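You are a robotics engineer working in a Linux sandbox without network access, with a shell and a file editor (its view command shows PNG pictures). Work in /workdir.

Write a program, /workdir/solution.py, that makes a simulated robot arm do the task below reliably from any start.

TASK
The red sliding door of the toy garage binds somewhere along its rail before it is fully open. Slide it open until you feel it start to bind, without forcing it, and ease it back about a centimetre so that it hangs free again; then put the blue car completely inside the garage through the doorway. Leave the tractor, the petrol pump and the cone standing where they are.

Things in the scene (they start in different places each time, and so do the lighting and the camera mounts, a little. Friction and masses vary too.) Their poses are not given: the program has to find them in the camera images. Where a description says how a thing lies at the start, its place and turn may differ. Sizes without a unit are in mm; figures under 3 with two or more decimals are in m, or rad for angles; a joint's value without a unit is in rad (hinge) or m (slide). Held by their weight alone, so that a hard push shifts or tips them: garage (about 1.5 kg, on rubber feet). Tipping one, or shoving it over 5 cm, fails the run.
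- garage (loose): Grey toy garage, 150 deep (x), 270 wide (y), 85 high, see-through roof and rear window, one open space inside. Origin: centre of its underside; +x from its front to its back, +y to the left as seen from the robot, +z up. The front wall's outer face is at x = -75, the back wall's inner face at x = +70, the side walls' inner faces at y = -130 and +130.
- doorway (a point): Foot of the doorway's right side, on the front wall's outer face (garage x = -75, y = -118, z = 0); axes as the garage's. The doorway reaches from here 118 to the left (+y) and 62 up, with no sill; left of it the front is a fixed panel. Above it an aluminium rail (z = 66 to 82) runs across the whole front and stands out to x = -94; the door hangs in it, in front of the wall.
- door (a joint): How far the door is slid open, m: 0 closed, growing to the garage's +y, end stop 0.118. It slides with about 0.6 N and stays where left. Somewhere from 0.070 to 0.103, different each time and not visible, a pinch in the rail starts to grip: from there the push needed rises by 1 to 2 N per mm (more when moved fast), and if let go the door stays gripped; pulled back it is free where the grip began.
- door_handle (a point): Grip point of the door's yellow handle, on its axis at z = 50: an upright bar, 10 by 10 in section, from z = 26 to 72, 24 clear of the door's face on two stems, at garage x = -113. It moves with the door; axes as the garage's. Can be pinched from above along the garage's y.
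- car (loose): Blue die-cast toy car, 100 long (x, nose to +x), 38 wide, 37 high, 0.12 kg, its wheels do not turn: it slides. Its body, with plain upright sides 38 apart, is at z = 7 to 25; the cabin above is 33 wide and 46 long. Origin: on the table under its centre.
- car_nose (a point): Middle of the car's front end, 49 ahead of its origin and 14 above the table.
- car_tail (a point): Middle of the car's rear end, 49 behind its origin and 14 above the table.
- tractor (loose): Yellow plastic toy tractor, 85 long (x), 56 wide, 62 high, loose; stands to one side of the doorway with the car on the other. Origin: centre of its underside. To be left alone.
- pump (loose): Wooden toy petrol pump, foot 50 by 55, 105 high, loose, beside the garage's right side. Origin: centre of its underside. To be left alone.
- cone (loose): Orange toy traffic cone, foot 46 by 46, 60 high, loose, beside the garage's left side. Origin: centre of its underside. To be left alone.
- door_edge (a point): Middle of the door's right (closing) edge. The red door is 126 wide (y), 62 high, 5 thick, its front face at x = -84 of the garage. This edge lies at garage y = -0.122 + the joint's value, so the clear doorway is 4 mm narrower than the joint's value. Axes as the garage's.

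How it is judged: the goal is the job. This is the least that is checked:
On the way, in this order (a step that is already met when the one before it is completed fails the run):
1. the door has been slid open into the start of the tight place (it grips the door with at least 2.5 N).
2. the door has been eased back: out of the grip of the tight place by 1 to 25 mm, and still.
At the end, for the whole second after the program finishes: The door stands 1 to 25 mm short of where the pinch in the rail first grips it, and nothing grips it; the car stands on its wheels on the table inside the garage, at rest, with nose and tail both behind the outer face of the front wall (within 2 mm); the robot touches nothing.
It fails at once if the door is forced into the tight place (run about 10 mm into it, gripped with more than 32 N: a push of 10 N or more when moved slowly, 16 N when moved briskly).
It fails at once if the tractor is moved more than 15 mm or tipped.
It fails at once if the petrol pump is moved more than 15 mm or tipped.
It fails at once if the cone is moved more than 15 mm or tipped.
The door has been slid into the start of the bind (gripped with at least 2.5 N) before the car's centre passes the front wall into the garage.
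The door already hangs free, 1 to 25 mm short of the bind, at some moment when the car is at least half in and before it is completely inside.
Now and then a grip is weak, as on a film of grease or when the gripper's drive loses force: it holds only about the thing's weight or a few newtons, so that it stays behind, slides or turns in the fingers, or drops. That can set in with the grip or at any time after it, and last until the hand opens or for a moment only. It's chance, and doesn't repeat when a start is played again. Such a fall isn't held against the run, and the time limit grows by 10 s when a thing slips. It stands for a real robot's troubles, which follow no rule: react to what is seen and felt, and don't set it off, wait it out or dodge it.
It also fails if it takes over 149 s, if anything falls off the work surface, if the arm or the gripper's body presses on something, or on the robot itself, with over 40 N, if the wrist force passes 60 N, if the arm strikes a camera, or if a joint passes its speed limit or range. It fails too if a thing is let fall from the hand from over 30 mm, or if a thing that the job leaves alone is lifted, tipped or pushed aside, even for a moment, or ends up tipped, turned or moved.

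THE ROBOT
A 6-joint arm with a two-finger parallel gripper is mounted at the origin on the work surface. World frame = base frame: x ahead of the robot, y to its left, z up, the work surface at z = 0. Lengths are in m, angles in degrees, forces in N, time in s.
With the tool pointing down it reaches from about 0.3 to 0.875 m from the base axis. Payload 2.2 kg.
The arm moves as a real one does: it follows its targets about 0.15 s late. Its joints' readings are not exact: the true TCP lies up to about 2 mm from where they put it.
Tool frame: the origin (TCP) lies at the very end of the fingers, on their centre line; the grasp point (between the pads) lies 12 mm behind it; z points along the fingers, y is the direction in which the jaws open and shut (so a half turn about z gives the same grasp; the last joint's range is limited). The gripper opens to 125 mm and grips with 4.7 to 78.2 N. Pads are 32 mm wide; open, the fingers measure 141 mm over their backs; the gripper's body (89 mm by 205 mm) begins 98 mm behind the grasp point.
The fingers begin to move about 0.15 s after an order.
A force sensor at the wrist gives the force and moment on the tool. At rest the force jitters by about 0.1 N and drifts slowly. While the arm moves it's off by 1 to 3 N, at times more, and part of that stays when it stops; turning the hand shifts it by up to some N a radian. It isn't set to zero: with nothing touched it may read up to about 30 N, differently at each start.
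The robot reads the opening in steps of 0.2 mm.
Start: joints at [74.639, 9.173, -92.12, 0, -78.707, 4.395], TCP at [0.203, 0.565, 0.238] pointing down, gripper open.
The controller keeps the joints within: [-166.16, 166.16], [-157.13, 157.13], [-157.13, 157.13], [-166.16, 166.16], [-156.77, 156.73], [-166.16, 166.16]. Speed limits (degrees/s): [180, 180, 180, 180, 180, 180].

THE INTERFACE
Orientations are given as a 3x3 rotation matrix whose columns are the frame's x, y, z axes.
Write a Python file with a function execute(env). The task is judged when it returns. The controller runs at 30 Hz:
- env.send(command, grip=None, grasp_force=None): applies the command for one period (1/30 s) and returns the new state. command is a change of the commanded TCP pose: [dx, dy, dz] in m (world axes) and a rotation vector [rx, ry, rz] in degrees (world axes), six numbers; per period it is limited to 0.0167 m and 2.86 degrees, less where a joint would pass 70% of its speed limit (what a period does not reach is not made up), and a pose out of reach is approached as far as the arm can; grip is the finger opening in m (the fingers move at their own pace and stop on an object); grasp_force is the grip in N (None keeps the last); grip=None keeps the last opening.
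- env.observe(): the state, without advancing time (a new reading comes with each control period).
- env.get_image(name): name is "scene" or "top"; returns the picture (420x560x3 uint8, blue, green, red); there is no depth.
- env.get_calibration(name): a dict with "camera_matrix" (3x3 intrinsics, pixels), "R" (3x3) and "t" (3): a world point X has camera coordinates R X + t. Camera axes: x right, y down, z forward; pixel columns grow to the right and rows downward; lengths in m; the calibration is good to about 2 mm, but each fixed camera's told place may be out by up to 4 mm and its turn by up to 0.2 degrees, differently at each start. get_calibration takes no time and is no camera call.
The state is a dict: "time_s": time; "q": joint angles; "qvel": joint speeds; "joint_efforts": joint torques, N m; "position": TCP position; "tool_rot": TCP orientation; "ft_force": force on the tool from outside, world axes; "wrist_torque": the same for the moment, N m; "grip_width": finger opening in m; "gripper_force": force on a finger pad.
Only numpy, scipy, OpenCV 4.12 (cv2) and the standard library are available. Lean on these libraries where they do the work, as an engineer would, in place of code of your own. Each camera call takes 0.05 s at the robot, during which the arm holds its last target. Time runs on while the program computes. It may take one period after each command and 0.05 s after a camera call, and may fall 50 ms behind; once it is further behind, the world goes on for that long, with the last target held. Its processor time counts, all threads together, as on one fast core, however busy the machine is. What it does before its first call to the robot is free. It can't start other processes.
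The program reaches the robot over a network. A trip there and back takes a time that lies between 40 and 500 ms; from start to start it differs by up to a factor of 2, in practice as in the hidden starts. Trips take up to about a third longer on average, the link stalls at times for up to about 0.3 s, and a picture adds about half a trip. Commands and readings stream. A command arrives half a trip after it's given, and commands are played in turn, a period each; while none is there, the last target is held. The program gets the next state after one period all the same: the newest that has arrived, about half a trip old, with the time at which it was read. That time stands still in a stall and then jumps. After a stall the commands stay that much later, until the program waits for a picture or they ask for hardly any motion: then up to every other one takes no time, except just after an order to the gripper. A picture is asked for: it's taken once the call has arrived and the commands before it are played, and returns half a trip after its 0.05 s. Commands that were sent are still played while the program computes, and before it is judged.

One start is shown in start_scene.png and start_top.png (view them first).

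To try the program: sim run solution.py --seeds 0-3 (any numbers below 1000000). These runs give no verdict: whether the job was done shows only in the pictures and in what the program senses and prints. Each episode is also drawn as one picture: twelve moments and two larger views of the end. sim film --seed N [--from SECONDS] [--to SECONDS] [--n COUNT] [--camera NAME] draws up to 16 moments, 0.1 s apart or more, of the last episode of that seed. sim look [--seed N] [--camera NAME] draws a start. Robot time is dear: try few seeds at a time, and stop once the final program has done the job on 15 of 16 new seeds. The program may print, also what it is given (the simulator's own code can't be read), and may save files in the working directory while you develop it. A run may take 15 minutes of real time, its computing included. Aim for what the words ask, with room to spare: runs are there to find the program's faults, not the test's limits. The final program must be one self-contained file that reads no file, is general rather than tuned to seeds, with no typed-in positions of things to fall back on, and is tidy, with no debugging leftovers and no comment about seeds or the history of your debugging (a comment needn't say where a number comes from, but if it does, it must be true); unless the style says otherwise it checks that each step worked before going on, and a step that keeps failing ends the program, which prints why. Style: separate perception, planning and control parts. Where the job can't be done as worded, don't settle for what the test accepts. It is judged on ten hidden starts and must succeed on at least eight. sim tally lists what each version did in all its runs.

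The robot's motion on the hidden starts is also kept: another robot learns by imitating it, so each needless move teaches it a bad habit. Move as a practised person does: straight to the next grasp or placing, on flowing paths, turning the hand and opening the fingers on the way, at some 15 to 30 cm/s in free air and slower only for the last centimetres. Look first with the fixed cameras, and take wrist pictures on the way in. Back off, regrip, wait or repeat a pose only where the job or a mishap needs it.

View /workdir/start_scene.png

View /workdir/start_top.png

```bash
cd /workdir; ls -la; sim --help; sim run --help; sim look --help; sim film --help; nproc; python3 -V
```

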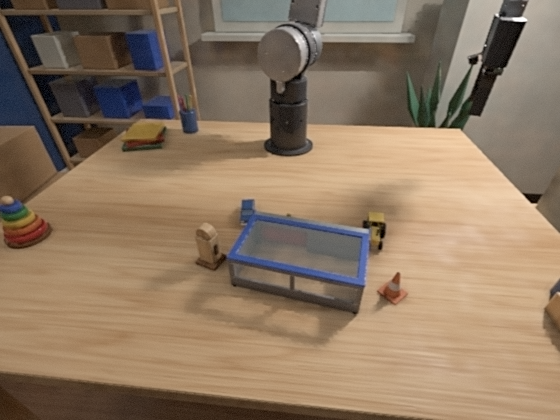

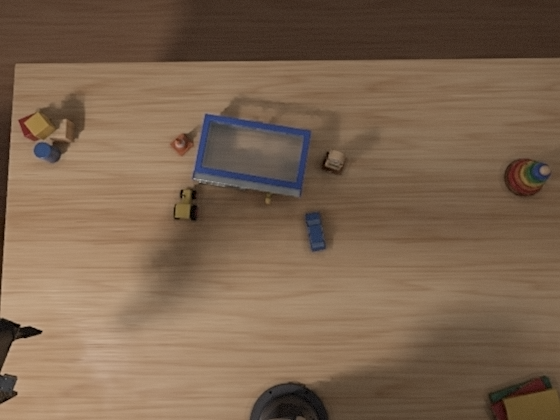

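```text
total 584
drwxr-xr-x  3 agent agent   4096 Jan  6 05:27 .
drwxr-xr-x 23 root  root    4096 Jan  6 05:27 ..
drwxr-xr-x  2 agent agent   4096 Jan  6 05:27 pics
-rw-r--r--  1 agent agent 309218 Jan  1  1970 start_scene.png
-rw-r--r--  1 agent agent 272453 Jan  1  1970 start_top.png
usage: sim [-h] {run,look,film,tally} ...

positional arguments:
  {run,look,film,tally}

options:
  -h, --help            show this help message and exit
usage: sim run [-h] [--seeds SEEDS] [--film] program

positional arguments:
  program

options:
  -h, --help     show this help message and exit
  --seeds SEEDS
  --film
usage: sim look [-h] [--seed SEED] [--camera CAMERA]

options:
  -h, --help       show this help message and exit
  --seed SEED
  --camera CAMERA
usage: sim film [-h] [--seed SEED] [--from START] [--to STOP] [--n N]
                [--camera CAMERA]

options:
  -h, --help       show this help message and exit
  --seed SEED
  --from START
  --to STOP
  --n N
  --camera CAMERA
4
Python 3.13.15
```

```bash
cd /workdir; mkdir -p data; cat > grab.py <<'E'
import numpy as np, pickle, time, os
def execute(env):
    d={'s':env.observe()}
    for n in ('top','scene'):
        d[n]=[env.get_image(n) for _ in range(2)]
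        d['c'+n]=env.get_calibration(n)
        print(n,d['c'+n],env.observe()['time_s'])
    print(d['s'])
    k=len(os.listdir('data'))
    pickle.dump(d,open(f'data/{k}.pkl','wb'))
E
sim run grab.py --seeds 0-0; ls data pics; sim look --seed 1; sim tally
```

```text
seed 0: ran (3.78 s)
  peaks (forces smoothed over 0.04 s; joint_speed as a share of its limit): {'wrist_N': 0.83, 'joint_speed': 0.0}
  printed:
    top {'camera_matrix': array([[486.46164206,   0.        , 276.05618172],
           [  0.        , 486.46164206, 201.93891825],
           [  0.        ,   0.        ,   1.        ]]), 'R': array([[-0.00590502, -0.99998089,  0.0018284 ],
           [-0.99065032,  0.00560069, -0.13631062],
           [ 0.13629778, -0.00261622, -0.99066446]]), 't': array([0.01732998, 0.56793804, 1.19208768])} 1.075
    scene {'camera_matrix': array([[304.70806253,   0.        , 282.25490386],
           [  0.        , 304.70806253, 214.49555601],
           [  0.        ,   0.        ,   1.        ]]), 'R': array([[-0.10341196,  0.99462348,  0.0054854 ],
           [ 0.62801704,  0.06957016, -0.7750836 ],
           [-0.77129797, -0.07670799, -0.63183489]]), 't': array([ 0.02851143, -0.30882574,  1.23608303])} 2.2583
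    {'time_s': 0.0, 'q': array([ 74.64250831,   9.52715333, -92.68813967,   0.134741  ,
           -78.71168927,   4.39189489]), 'qvel': array([ 0.02451711,  0.3500595 , -0.73836807,  0.06782415, -0.22910246,
            0.01139989]), 'joint_efforts': array([ 1.51541365e-02, -3.97266106e+01,  2.99219898e+01, -1.80780270e+00,
           -1.14073001e-01,  7.57838690e-03]), 'position': array([0.20036269, 0.55945184, 0.22941552]), 'tool_rot': array([[ 0.33830435,  0.94101425, -0.00650832],
           [ 0.94089545, -0.33836531, -0.01498918],
           [-0.01630722, -0.00105275, -0.99986647]]), 'ft_force': array([  3.7797292 ,   7.31012802, -12.24736577]), 'wrist_torque': array([ 0.18734891, -0.22985078, -0.07841434]), 'gripper_force': 0.0, 'grip_width': 0.12509499999999998}
1 run
data:
0.pkl

pics:
picture: /workdir/pics/look_1.png
version 1, grab.py: 1 runs, on seeds 0; peak wrist force 1 N, highest fall 0 mm, largest shift of a thing to be left alone 0 mm
The program as it stands hasn't run.
```

```bash
cd /workdir; sed -i "s/for _ in range(2)/for _ in range(2)/; s/        print(n.*/        print(env.observe()['time_s'])/; /print(d\['s'\])/d" grab.py; sim run grab.py --seeds 1-11 | grep -v peaks; ls data pics
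cat > mont.py <<'E'
import pickle,cv2,numpy as np
for n,(x0,x1,y0,y1) in dict(top=(130,430,60,300),scene=(150,450,140,380)).items():
    ims=[cv2.resize(pickle.load(open(f'data/{k}.pkl','rb'))[n][0][y0:y1,x0:x1],None,fx=1.6,fy=1.6,interpolation=cv2.INTER_CUBIC) for k in range(12)]
    cv2.imwrite(f'm_{n}.png',np.vstack([np.hstack(ims[i*4:i*4+4]) for i in range(3)]))
E
python3 mont.py
```

View /workdir/m_top.png

View /workdir/m_scene.png

View /workdir/pics/look_1.png

```text
seed 1: ran (4.19 s)
  printed:
    1.2667
    2.6583
seed 2: ran (3.9 s)
  printed:
    1.075
    2.375
seed 3: ran (3.61 s)
  printed:
    0.9667
    2.1167
seed 4: ran (3.28 s)
  printed:
    0.8083
    1.8167
seed 5: ran (4.19 s)
  printed:
    1.275
    2.6583
seed 6: ran (3.7 s)
  printed:
    0.95
    2.2083
seed 7: ran (3.57 s)
  printed:
    0.95
    2.1167
seed 8: ran (3.55 s)
  printed:
    0.9667
    2.0917
seed 9: ran (3.99 s)
  printed:
    1.1083
    2.5083
seed 10: ran (4.09 s)
  printed:
    1.2333
    2.5917
seed 11: ran (4.46 s)
  printed:
    1.3833
    2.9083
11 run
data:
0.pkl
1.pkl
10.pkl
11.pkl
2.pkl
3.pkl
4.pkl
5.pkl
6.pkl
7.pkl
8.pkl
9.pkl

pics:
look_1.png
```

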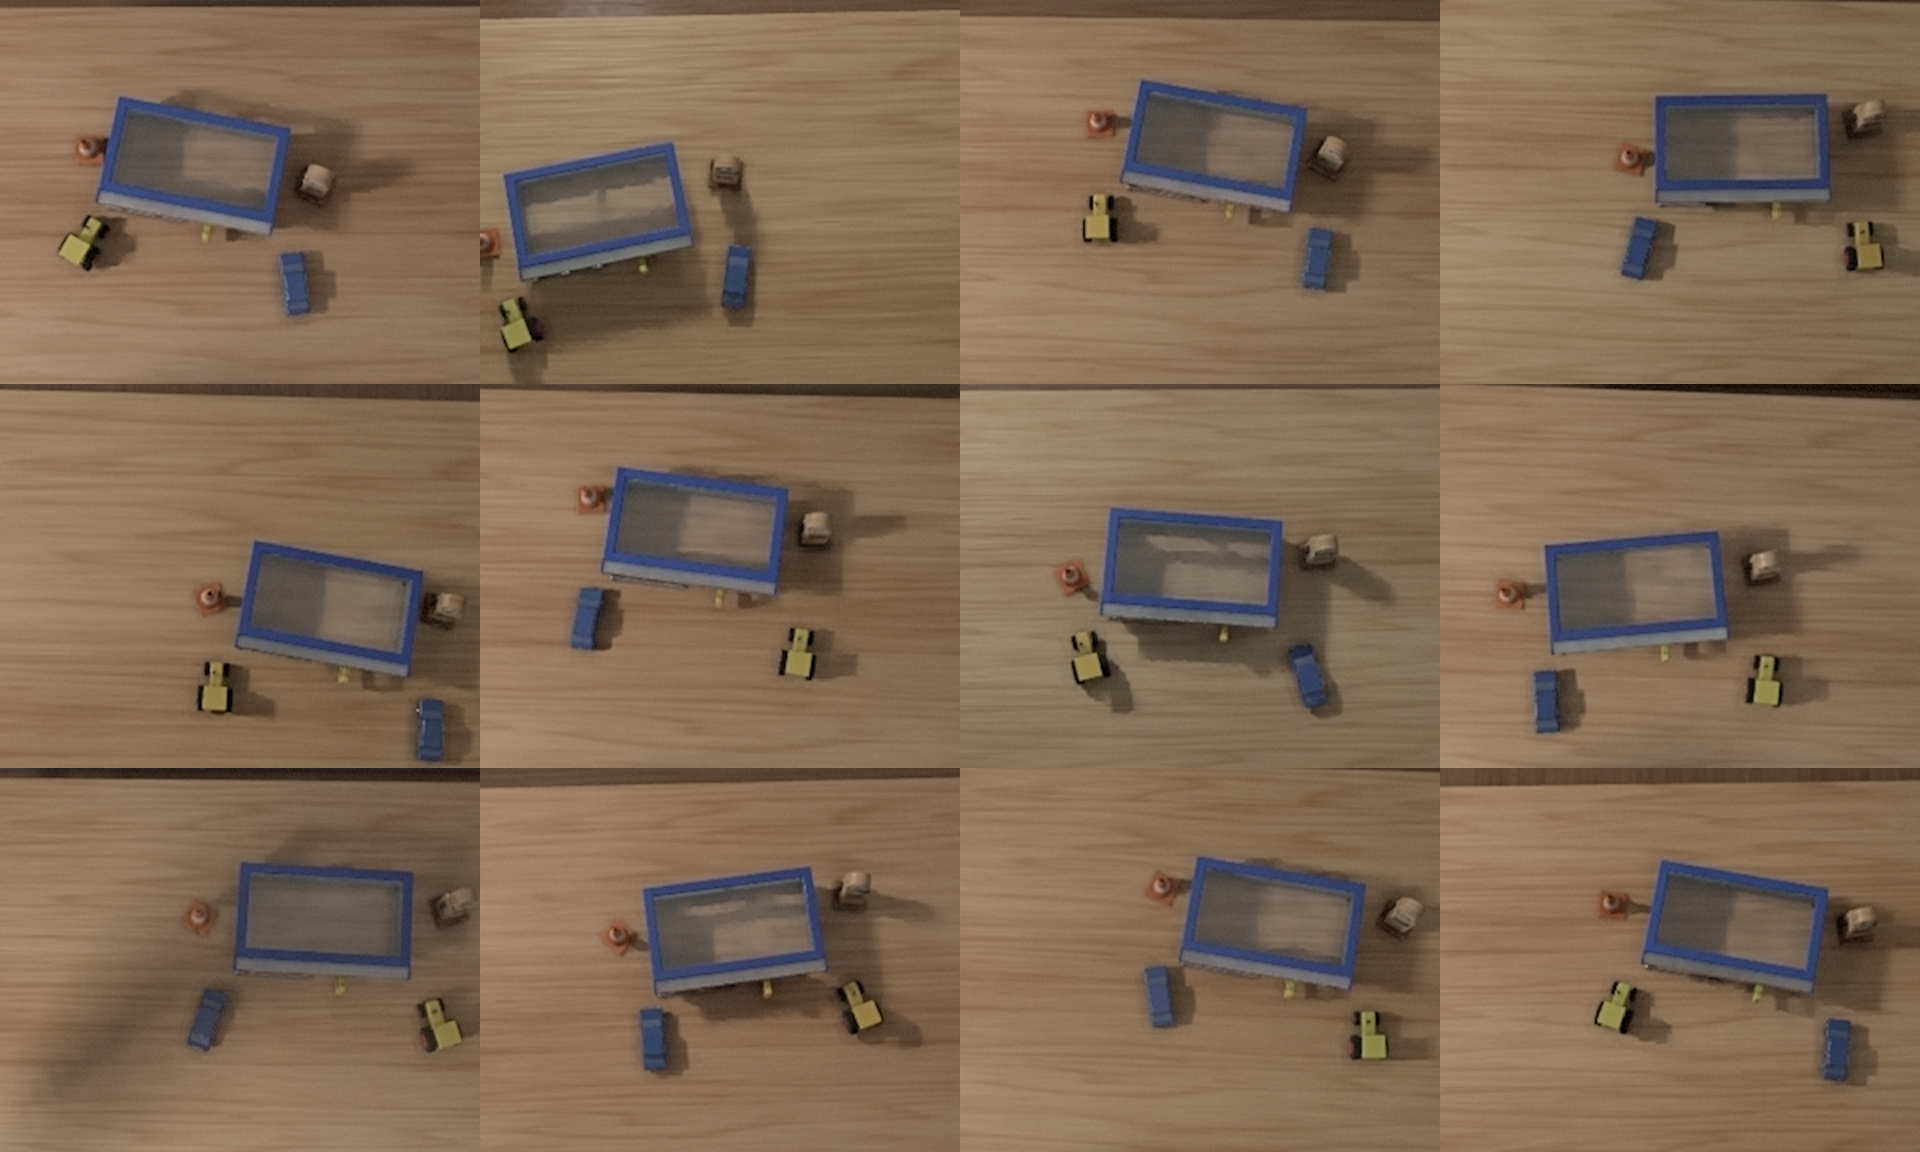

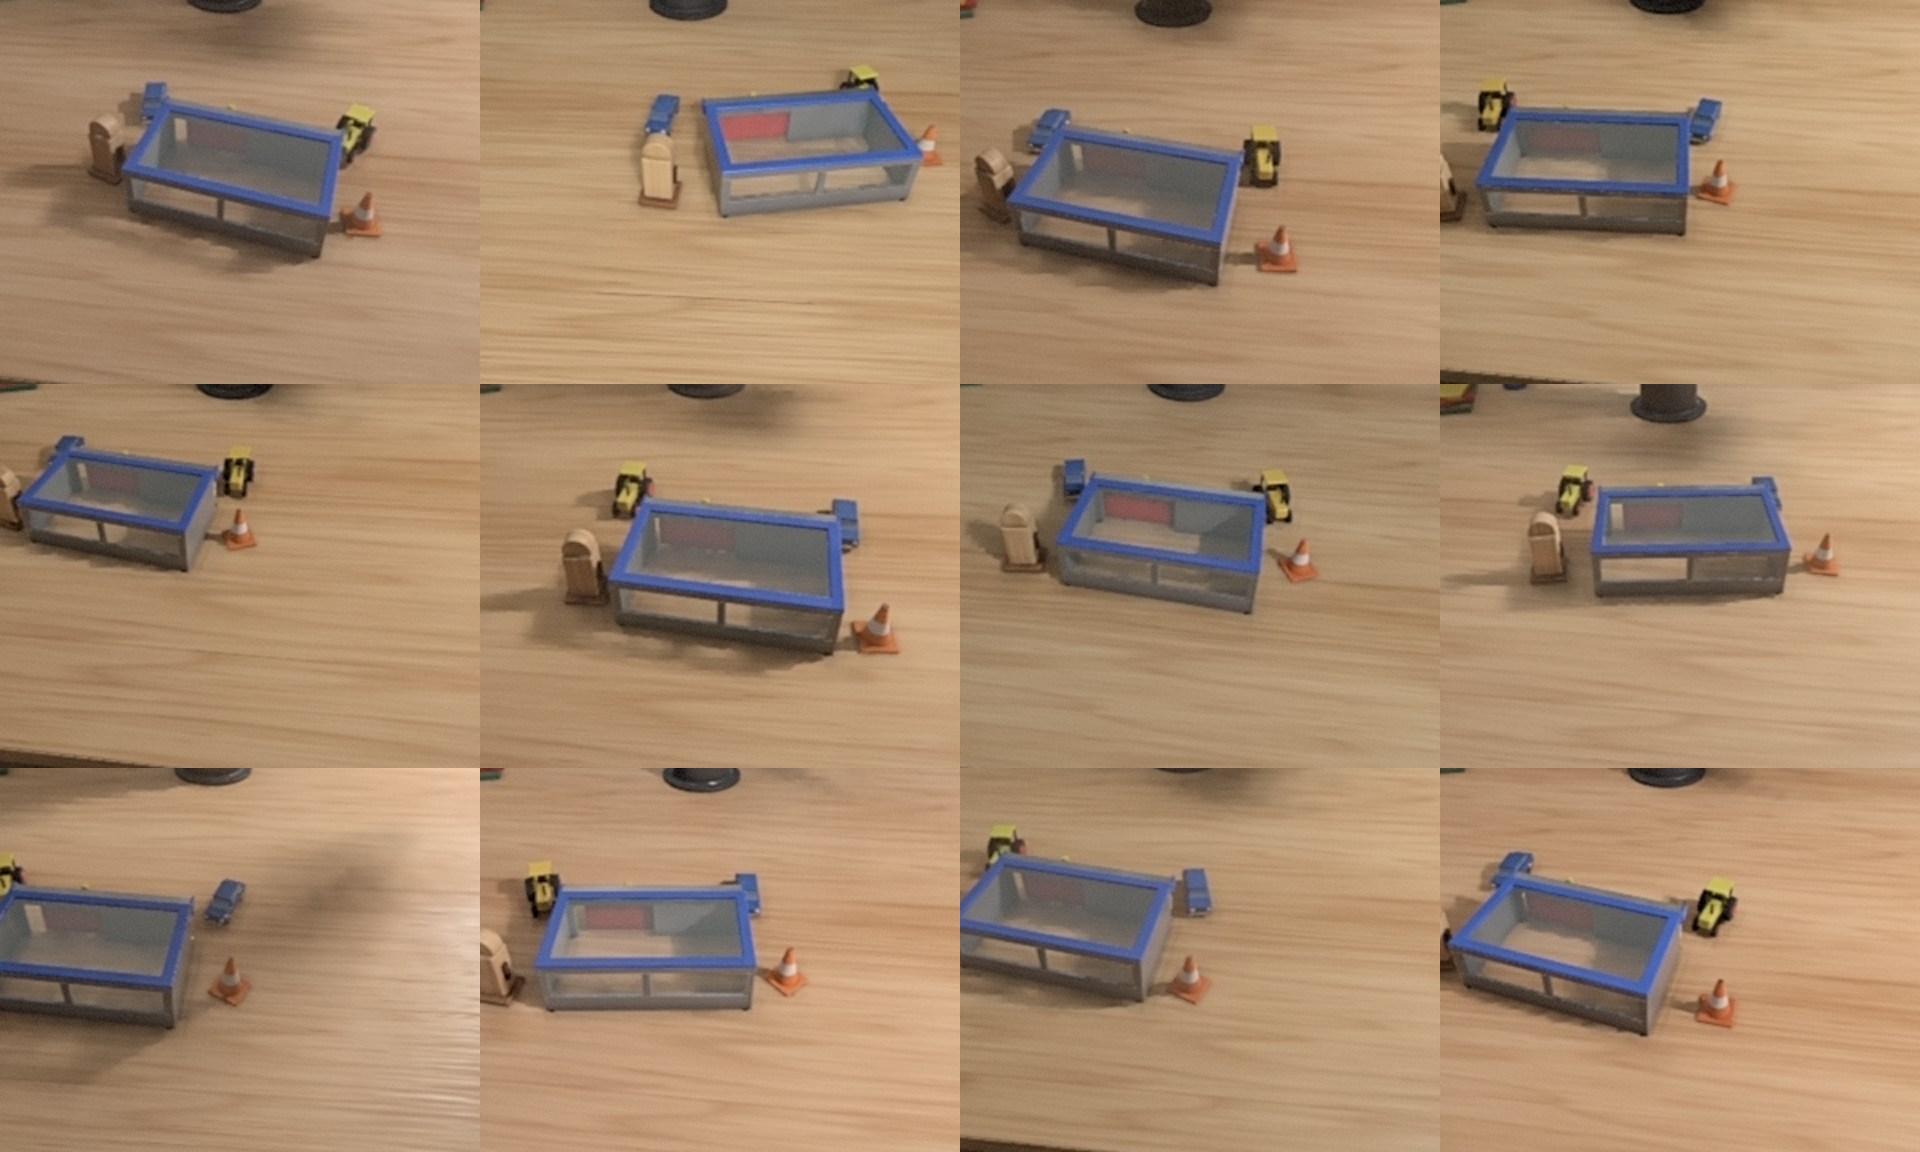

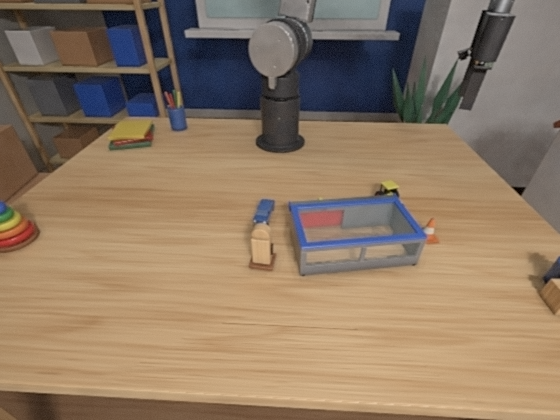

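```bash
cd /workdir; cat > rect.py <<'E'
import pickle,cv2,numpy as np
def rect(img,c,z,x0,x1,y0,y1,res):
    xs=np.arange(x1,x0,-res); ys=np.arange(y1,y0,-res)
    Y,X=np.meshgrid(ys,xs)
    P=np.stack([X,Y,np.full_like(X,z)],-1)@c['R'].T+c['t']
    p=P@c['camera_matrix'].T
    return cv2.remap(img,(p[...,0]/p[...,2]).astype('f4'),(p[...,1]/p[...,2]).astype('f4'),cv2.INTER_CUBIC)
ims=[]
for k in (0,1,3,8):
    d=pickle.load(open(f'data/{k}.pkl','rb'))
    c=d['ctop']; print(-c['R'].T@c['t'], -d['cscene']['R'].T@d['cscene']['t'], np.std(d['top'][0].astype(float)-d['top'][1]))
    ims.append(cv2.convertScaleAbs(rect(d['top'][0],c,0.085,0.38,0.78,-0.25,0.35,0.000625),alpha=1.5))
cv2.imwrite('r.png',np.vstack([np.hstack(ims[:2]),np.hstack(ims[2:])]))
E
python3 rect.py
```

View /workdir/r.png

```text
[0.40025143 0.01726757 1.2583432 ] [1.15028459 0.08794436 0.54147822] 2.330104637231293
[0.38521896 0.02708515 1.28099059] [1.15221278 0.0659464  0.50501907] 2.406853088399469
[0.40815751 0.02807416 1.28539774] [1.16880687 0.0765974  0.53036051] 2.482676475699803
[0.42218477 0.01308394 1.27331706] [1.15147634 0.08046144 0.53430358] 2.454772473721934
```

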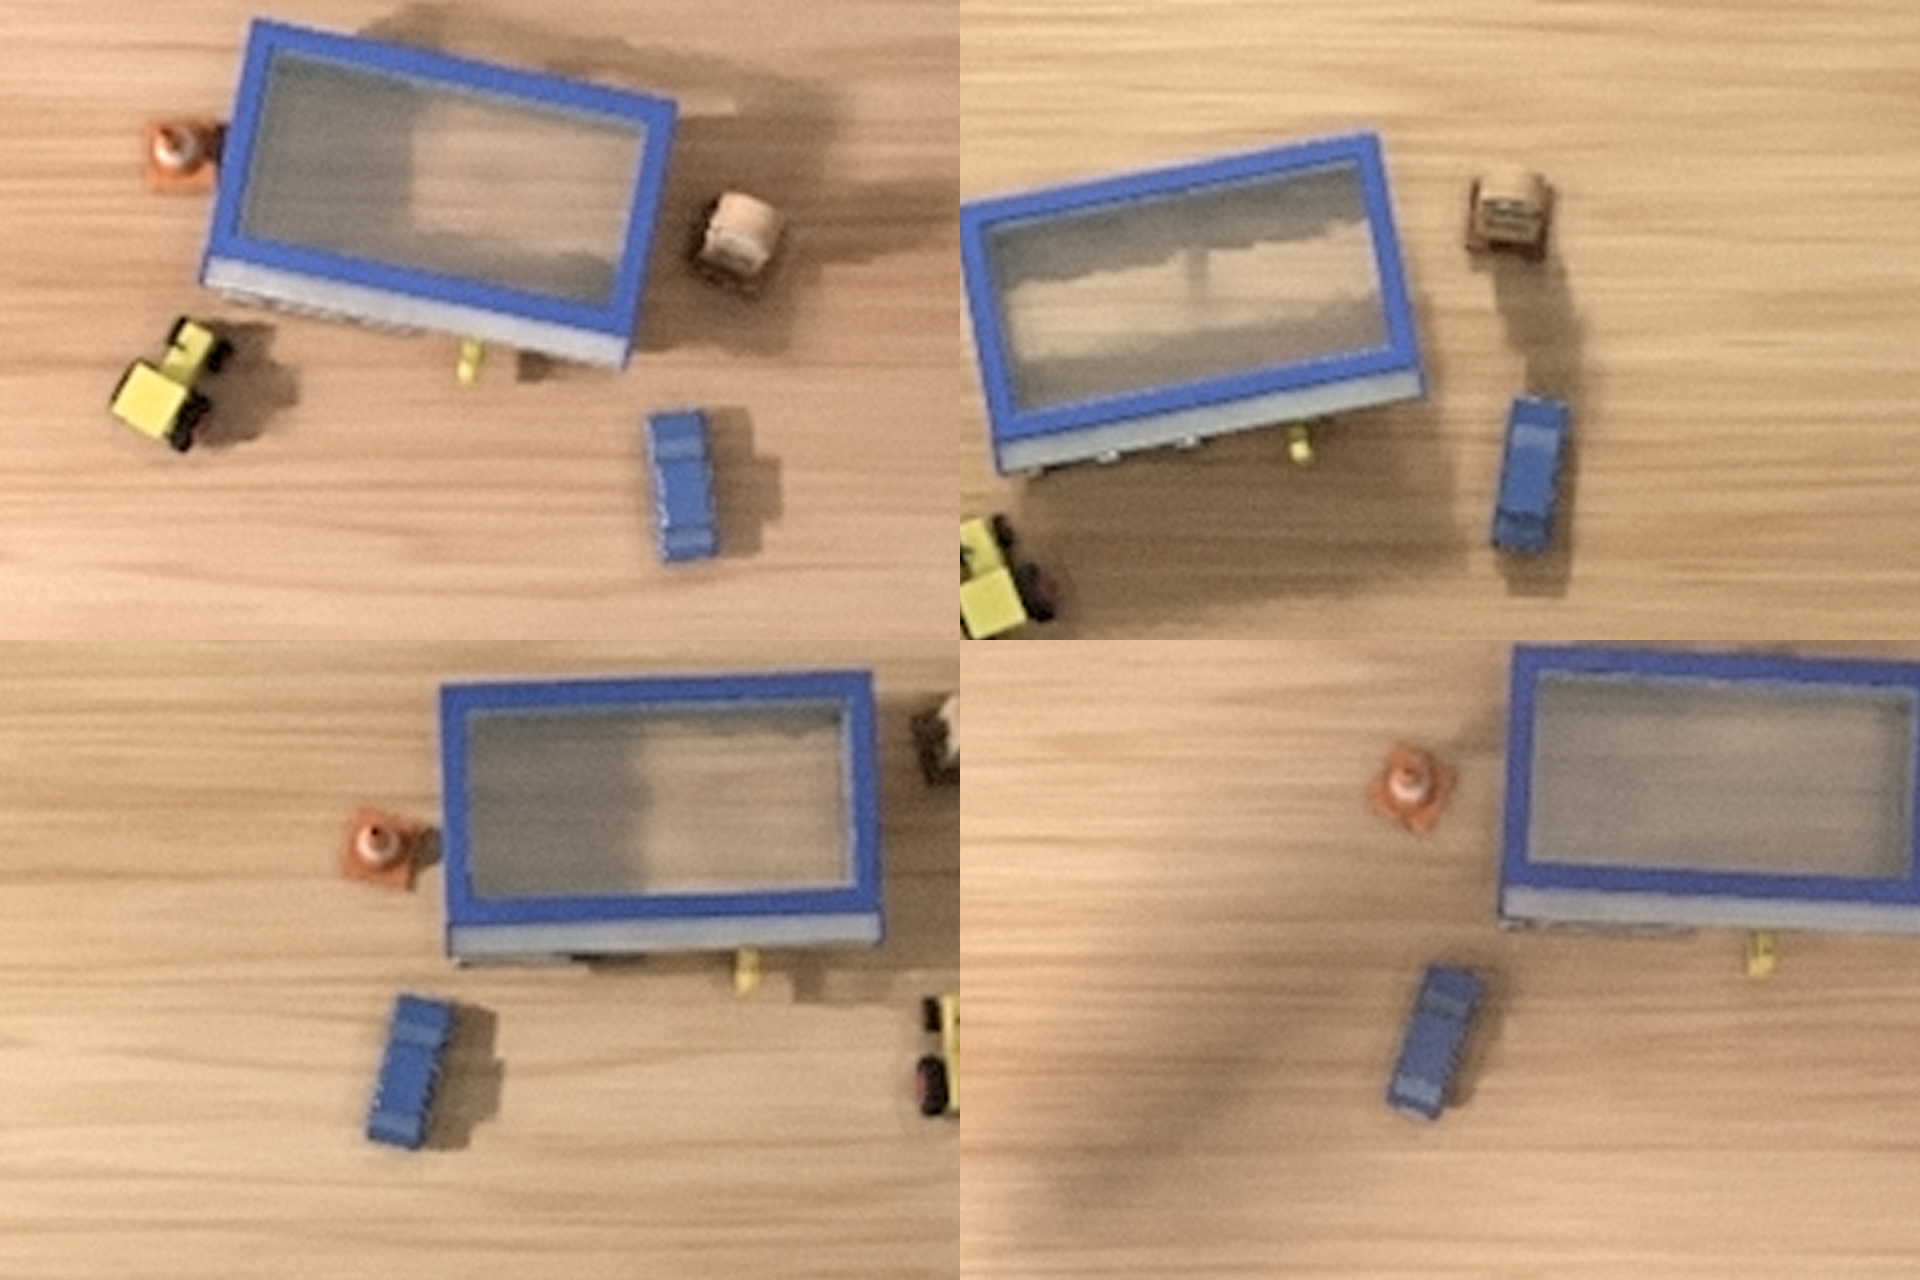

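```bash
cd /workdir; cat > survey.py <<'E'
import numpy as np, pickle
from scipy.spatial.transform import Rotation as Ro
def ori(yaw,tilt):
    return Ro.from_euler('z',yaw,degrees=True)*Ro.from_euler('y',-tilt,degrees=True)*Ro.from_euler('x',180,degrees=True)
def execute(env):
    s=env.observe(); log=[]; pics=[]
    cur=[s['position'].copy(),Ro.from_matrix(s['tool_rot'])]
    def send(c,g):
        s=env.send(c,grip=g); log.append((s,cur[0].copy()))
    def go(p,R,T,g):
        p0,R0=cur; rv=(R*R0.inv()).as_rotvec(degrees=True); n=int(T*30); u0=0; p0=p0.copy()
        for i in range(1,n+1):
            u=i/n; u=u**3*(10-15*u+6*u*u)
            cur[0]=p0+(np.array(p)-p0)*u
            send(np.r_[(np.array(p)-p0)*(u-u0),rv*(u-u0)],g); u0=u
        cur[1]=R
        for i in range(24): send(np.zeros(6),g)
        s=log[-1][0]; print(p,s['position'].round(4),s['q'].round(1),s['ft_force'].round(1),s['grip_width'])
    def pic(*names):
        for n in names: pics.append((n,env.get_image(n),env.get_calibration(n),env.observe()))
    go([.8,.1,.3],ori(0,0),3.5,0.0); pic('scene')
    go([.8,.1,.3],ori(90,0),2.5,0.0); pic('scene')
    go([.8,.1,.3],ori(0,40),2.5,0.04); pic('scene','top')
    go([.5,-.05,.12],ori(0,40),2.5,0.04); pic('scene','top')
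    go([.42,-.05,.10],ori(-15,42),1.5,0.012); pic('top')
    go([.36,0.0,.10],ori(10,42),1.5,0.012); pic('top')
    pickle.dump((log,pics),open('survey.pkl','wb'))
E
sim run survey.py --seeds 0-0; ls pics
python3 - <<'E'
import pickle,cv2,numpy as np
log,pics=pickle.load(open('/workdir/survey.pkl','rb'))
ims=[]
for n,im,c,s in pics:
    p=c['camera_matrix']@(c['R']@(s['position']-0.08*s['tool_rot'][:,2])+c['t']); u,v=(p[:2]/p[2]).astype(int)
    h=150 if n=='scene' else 80
    im=cv2.copyMakeBorder(im,200,200,200,200,0)[v+200-h:v+200+h,u+200-h:u+200+h]
    ims.append(cv2.convertScaleAbs(cv2.resize(im,(480,480),interpolation=cv2.INTER_CUBIC),alpha=1.4))
cv2.imwrite('/workdir/r.png',np.vstack([np.hstack(ims[:4]),np.hstack(ims[4:])]))
E
```

View /workdir/r.png

```text
seed 0: ran (25.36 s)
  peaks (forces smoothed over 0.04 s; joint_speed as a share of its limit): {'wrist_N': 2.9, 'joint_speed': 0.45}
  printed:
    [0.8, 0.1, 0.3] [0.8022 0.1055 0.3092] [ 10.9  40.  -44.4  -0.2 -94.7  10.8] [  9.3   1.5 -12.2] 0.000394
    [0.8, 0.1, 0.3] [0.8024 0.1053 0.3091] [ 10.3  41.1 -42.7   0.9 -96.  -79.6] [  1.5   7.5 -12.4] 0.000394
    [0.8, 0.1, 0.3] [0.8023 0.1047 0.3099] [  15.4    3.6 -102.8  -17.8  -35.    26.5] [ 8.2  1.3 -8. ] 0.039991
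    [0.5, -0.05, 0.12] [ 0.5027 -0.0446  0.1293] [   0.4  -37.8 -153.2   -0.8  -23.7    1. ] [ 8.1  1.5 -7.7] 0.039991
    [0.42, -0.05, 0.1] [ 0.4754 -0.061   0.1347] [   8.7  -43.8 -157.1  -26.   -32.4   41.1] [ 8.3  0.1 -8. ] 0.012017
    [0.36, 0.0, 0.1] [ 0.4254 -0.0137  0.1396] [  -6.4  -57.3 -157.    16.3  -44.7  -25. ] [ 7.9  2.5 -8.1] 0.012017
seed 0 drawn, picture: /workdir/pics/film_13_0.png
1 run
film_13_0.png
look_1.png
```

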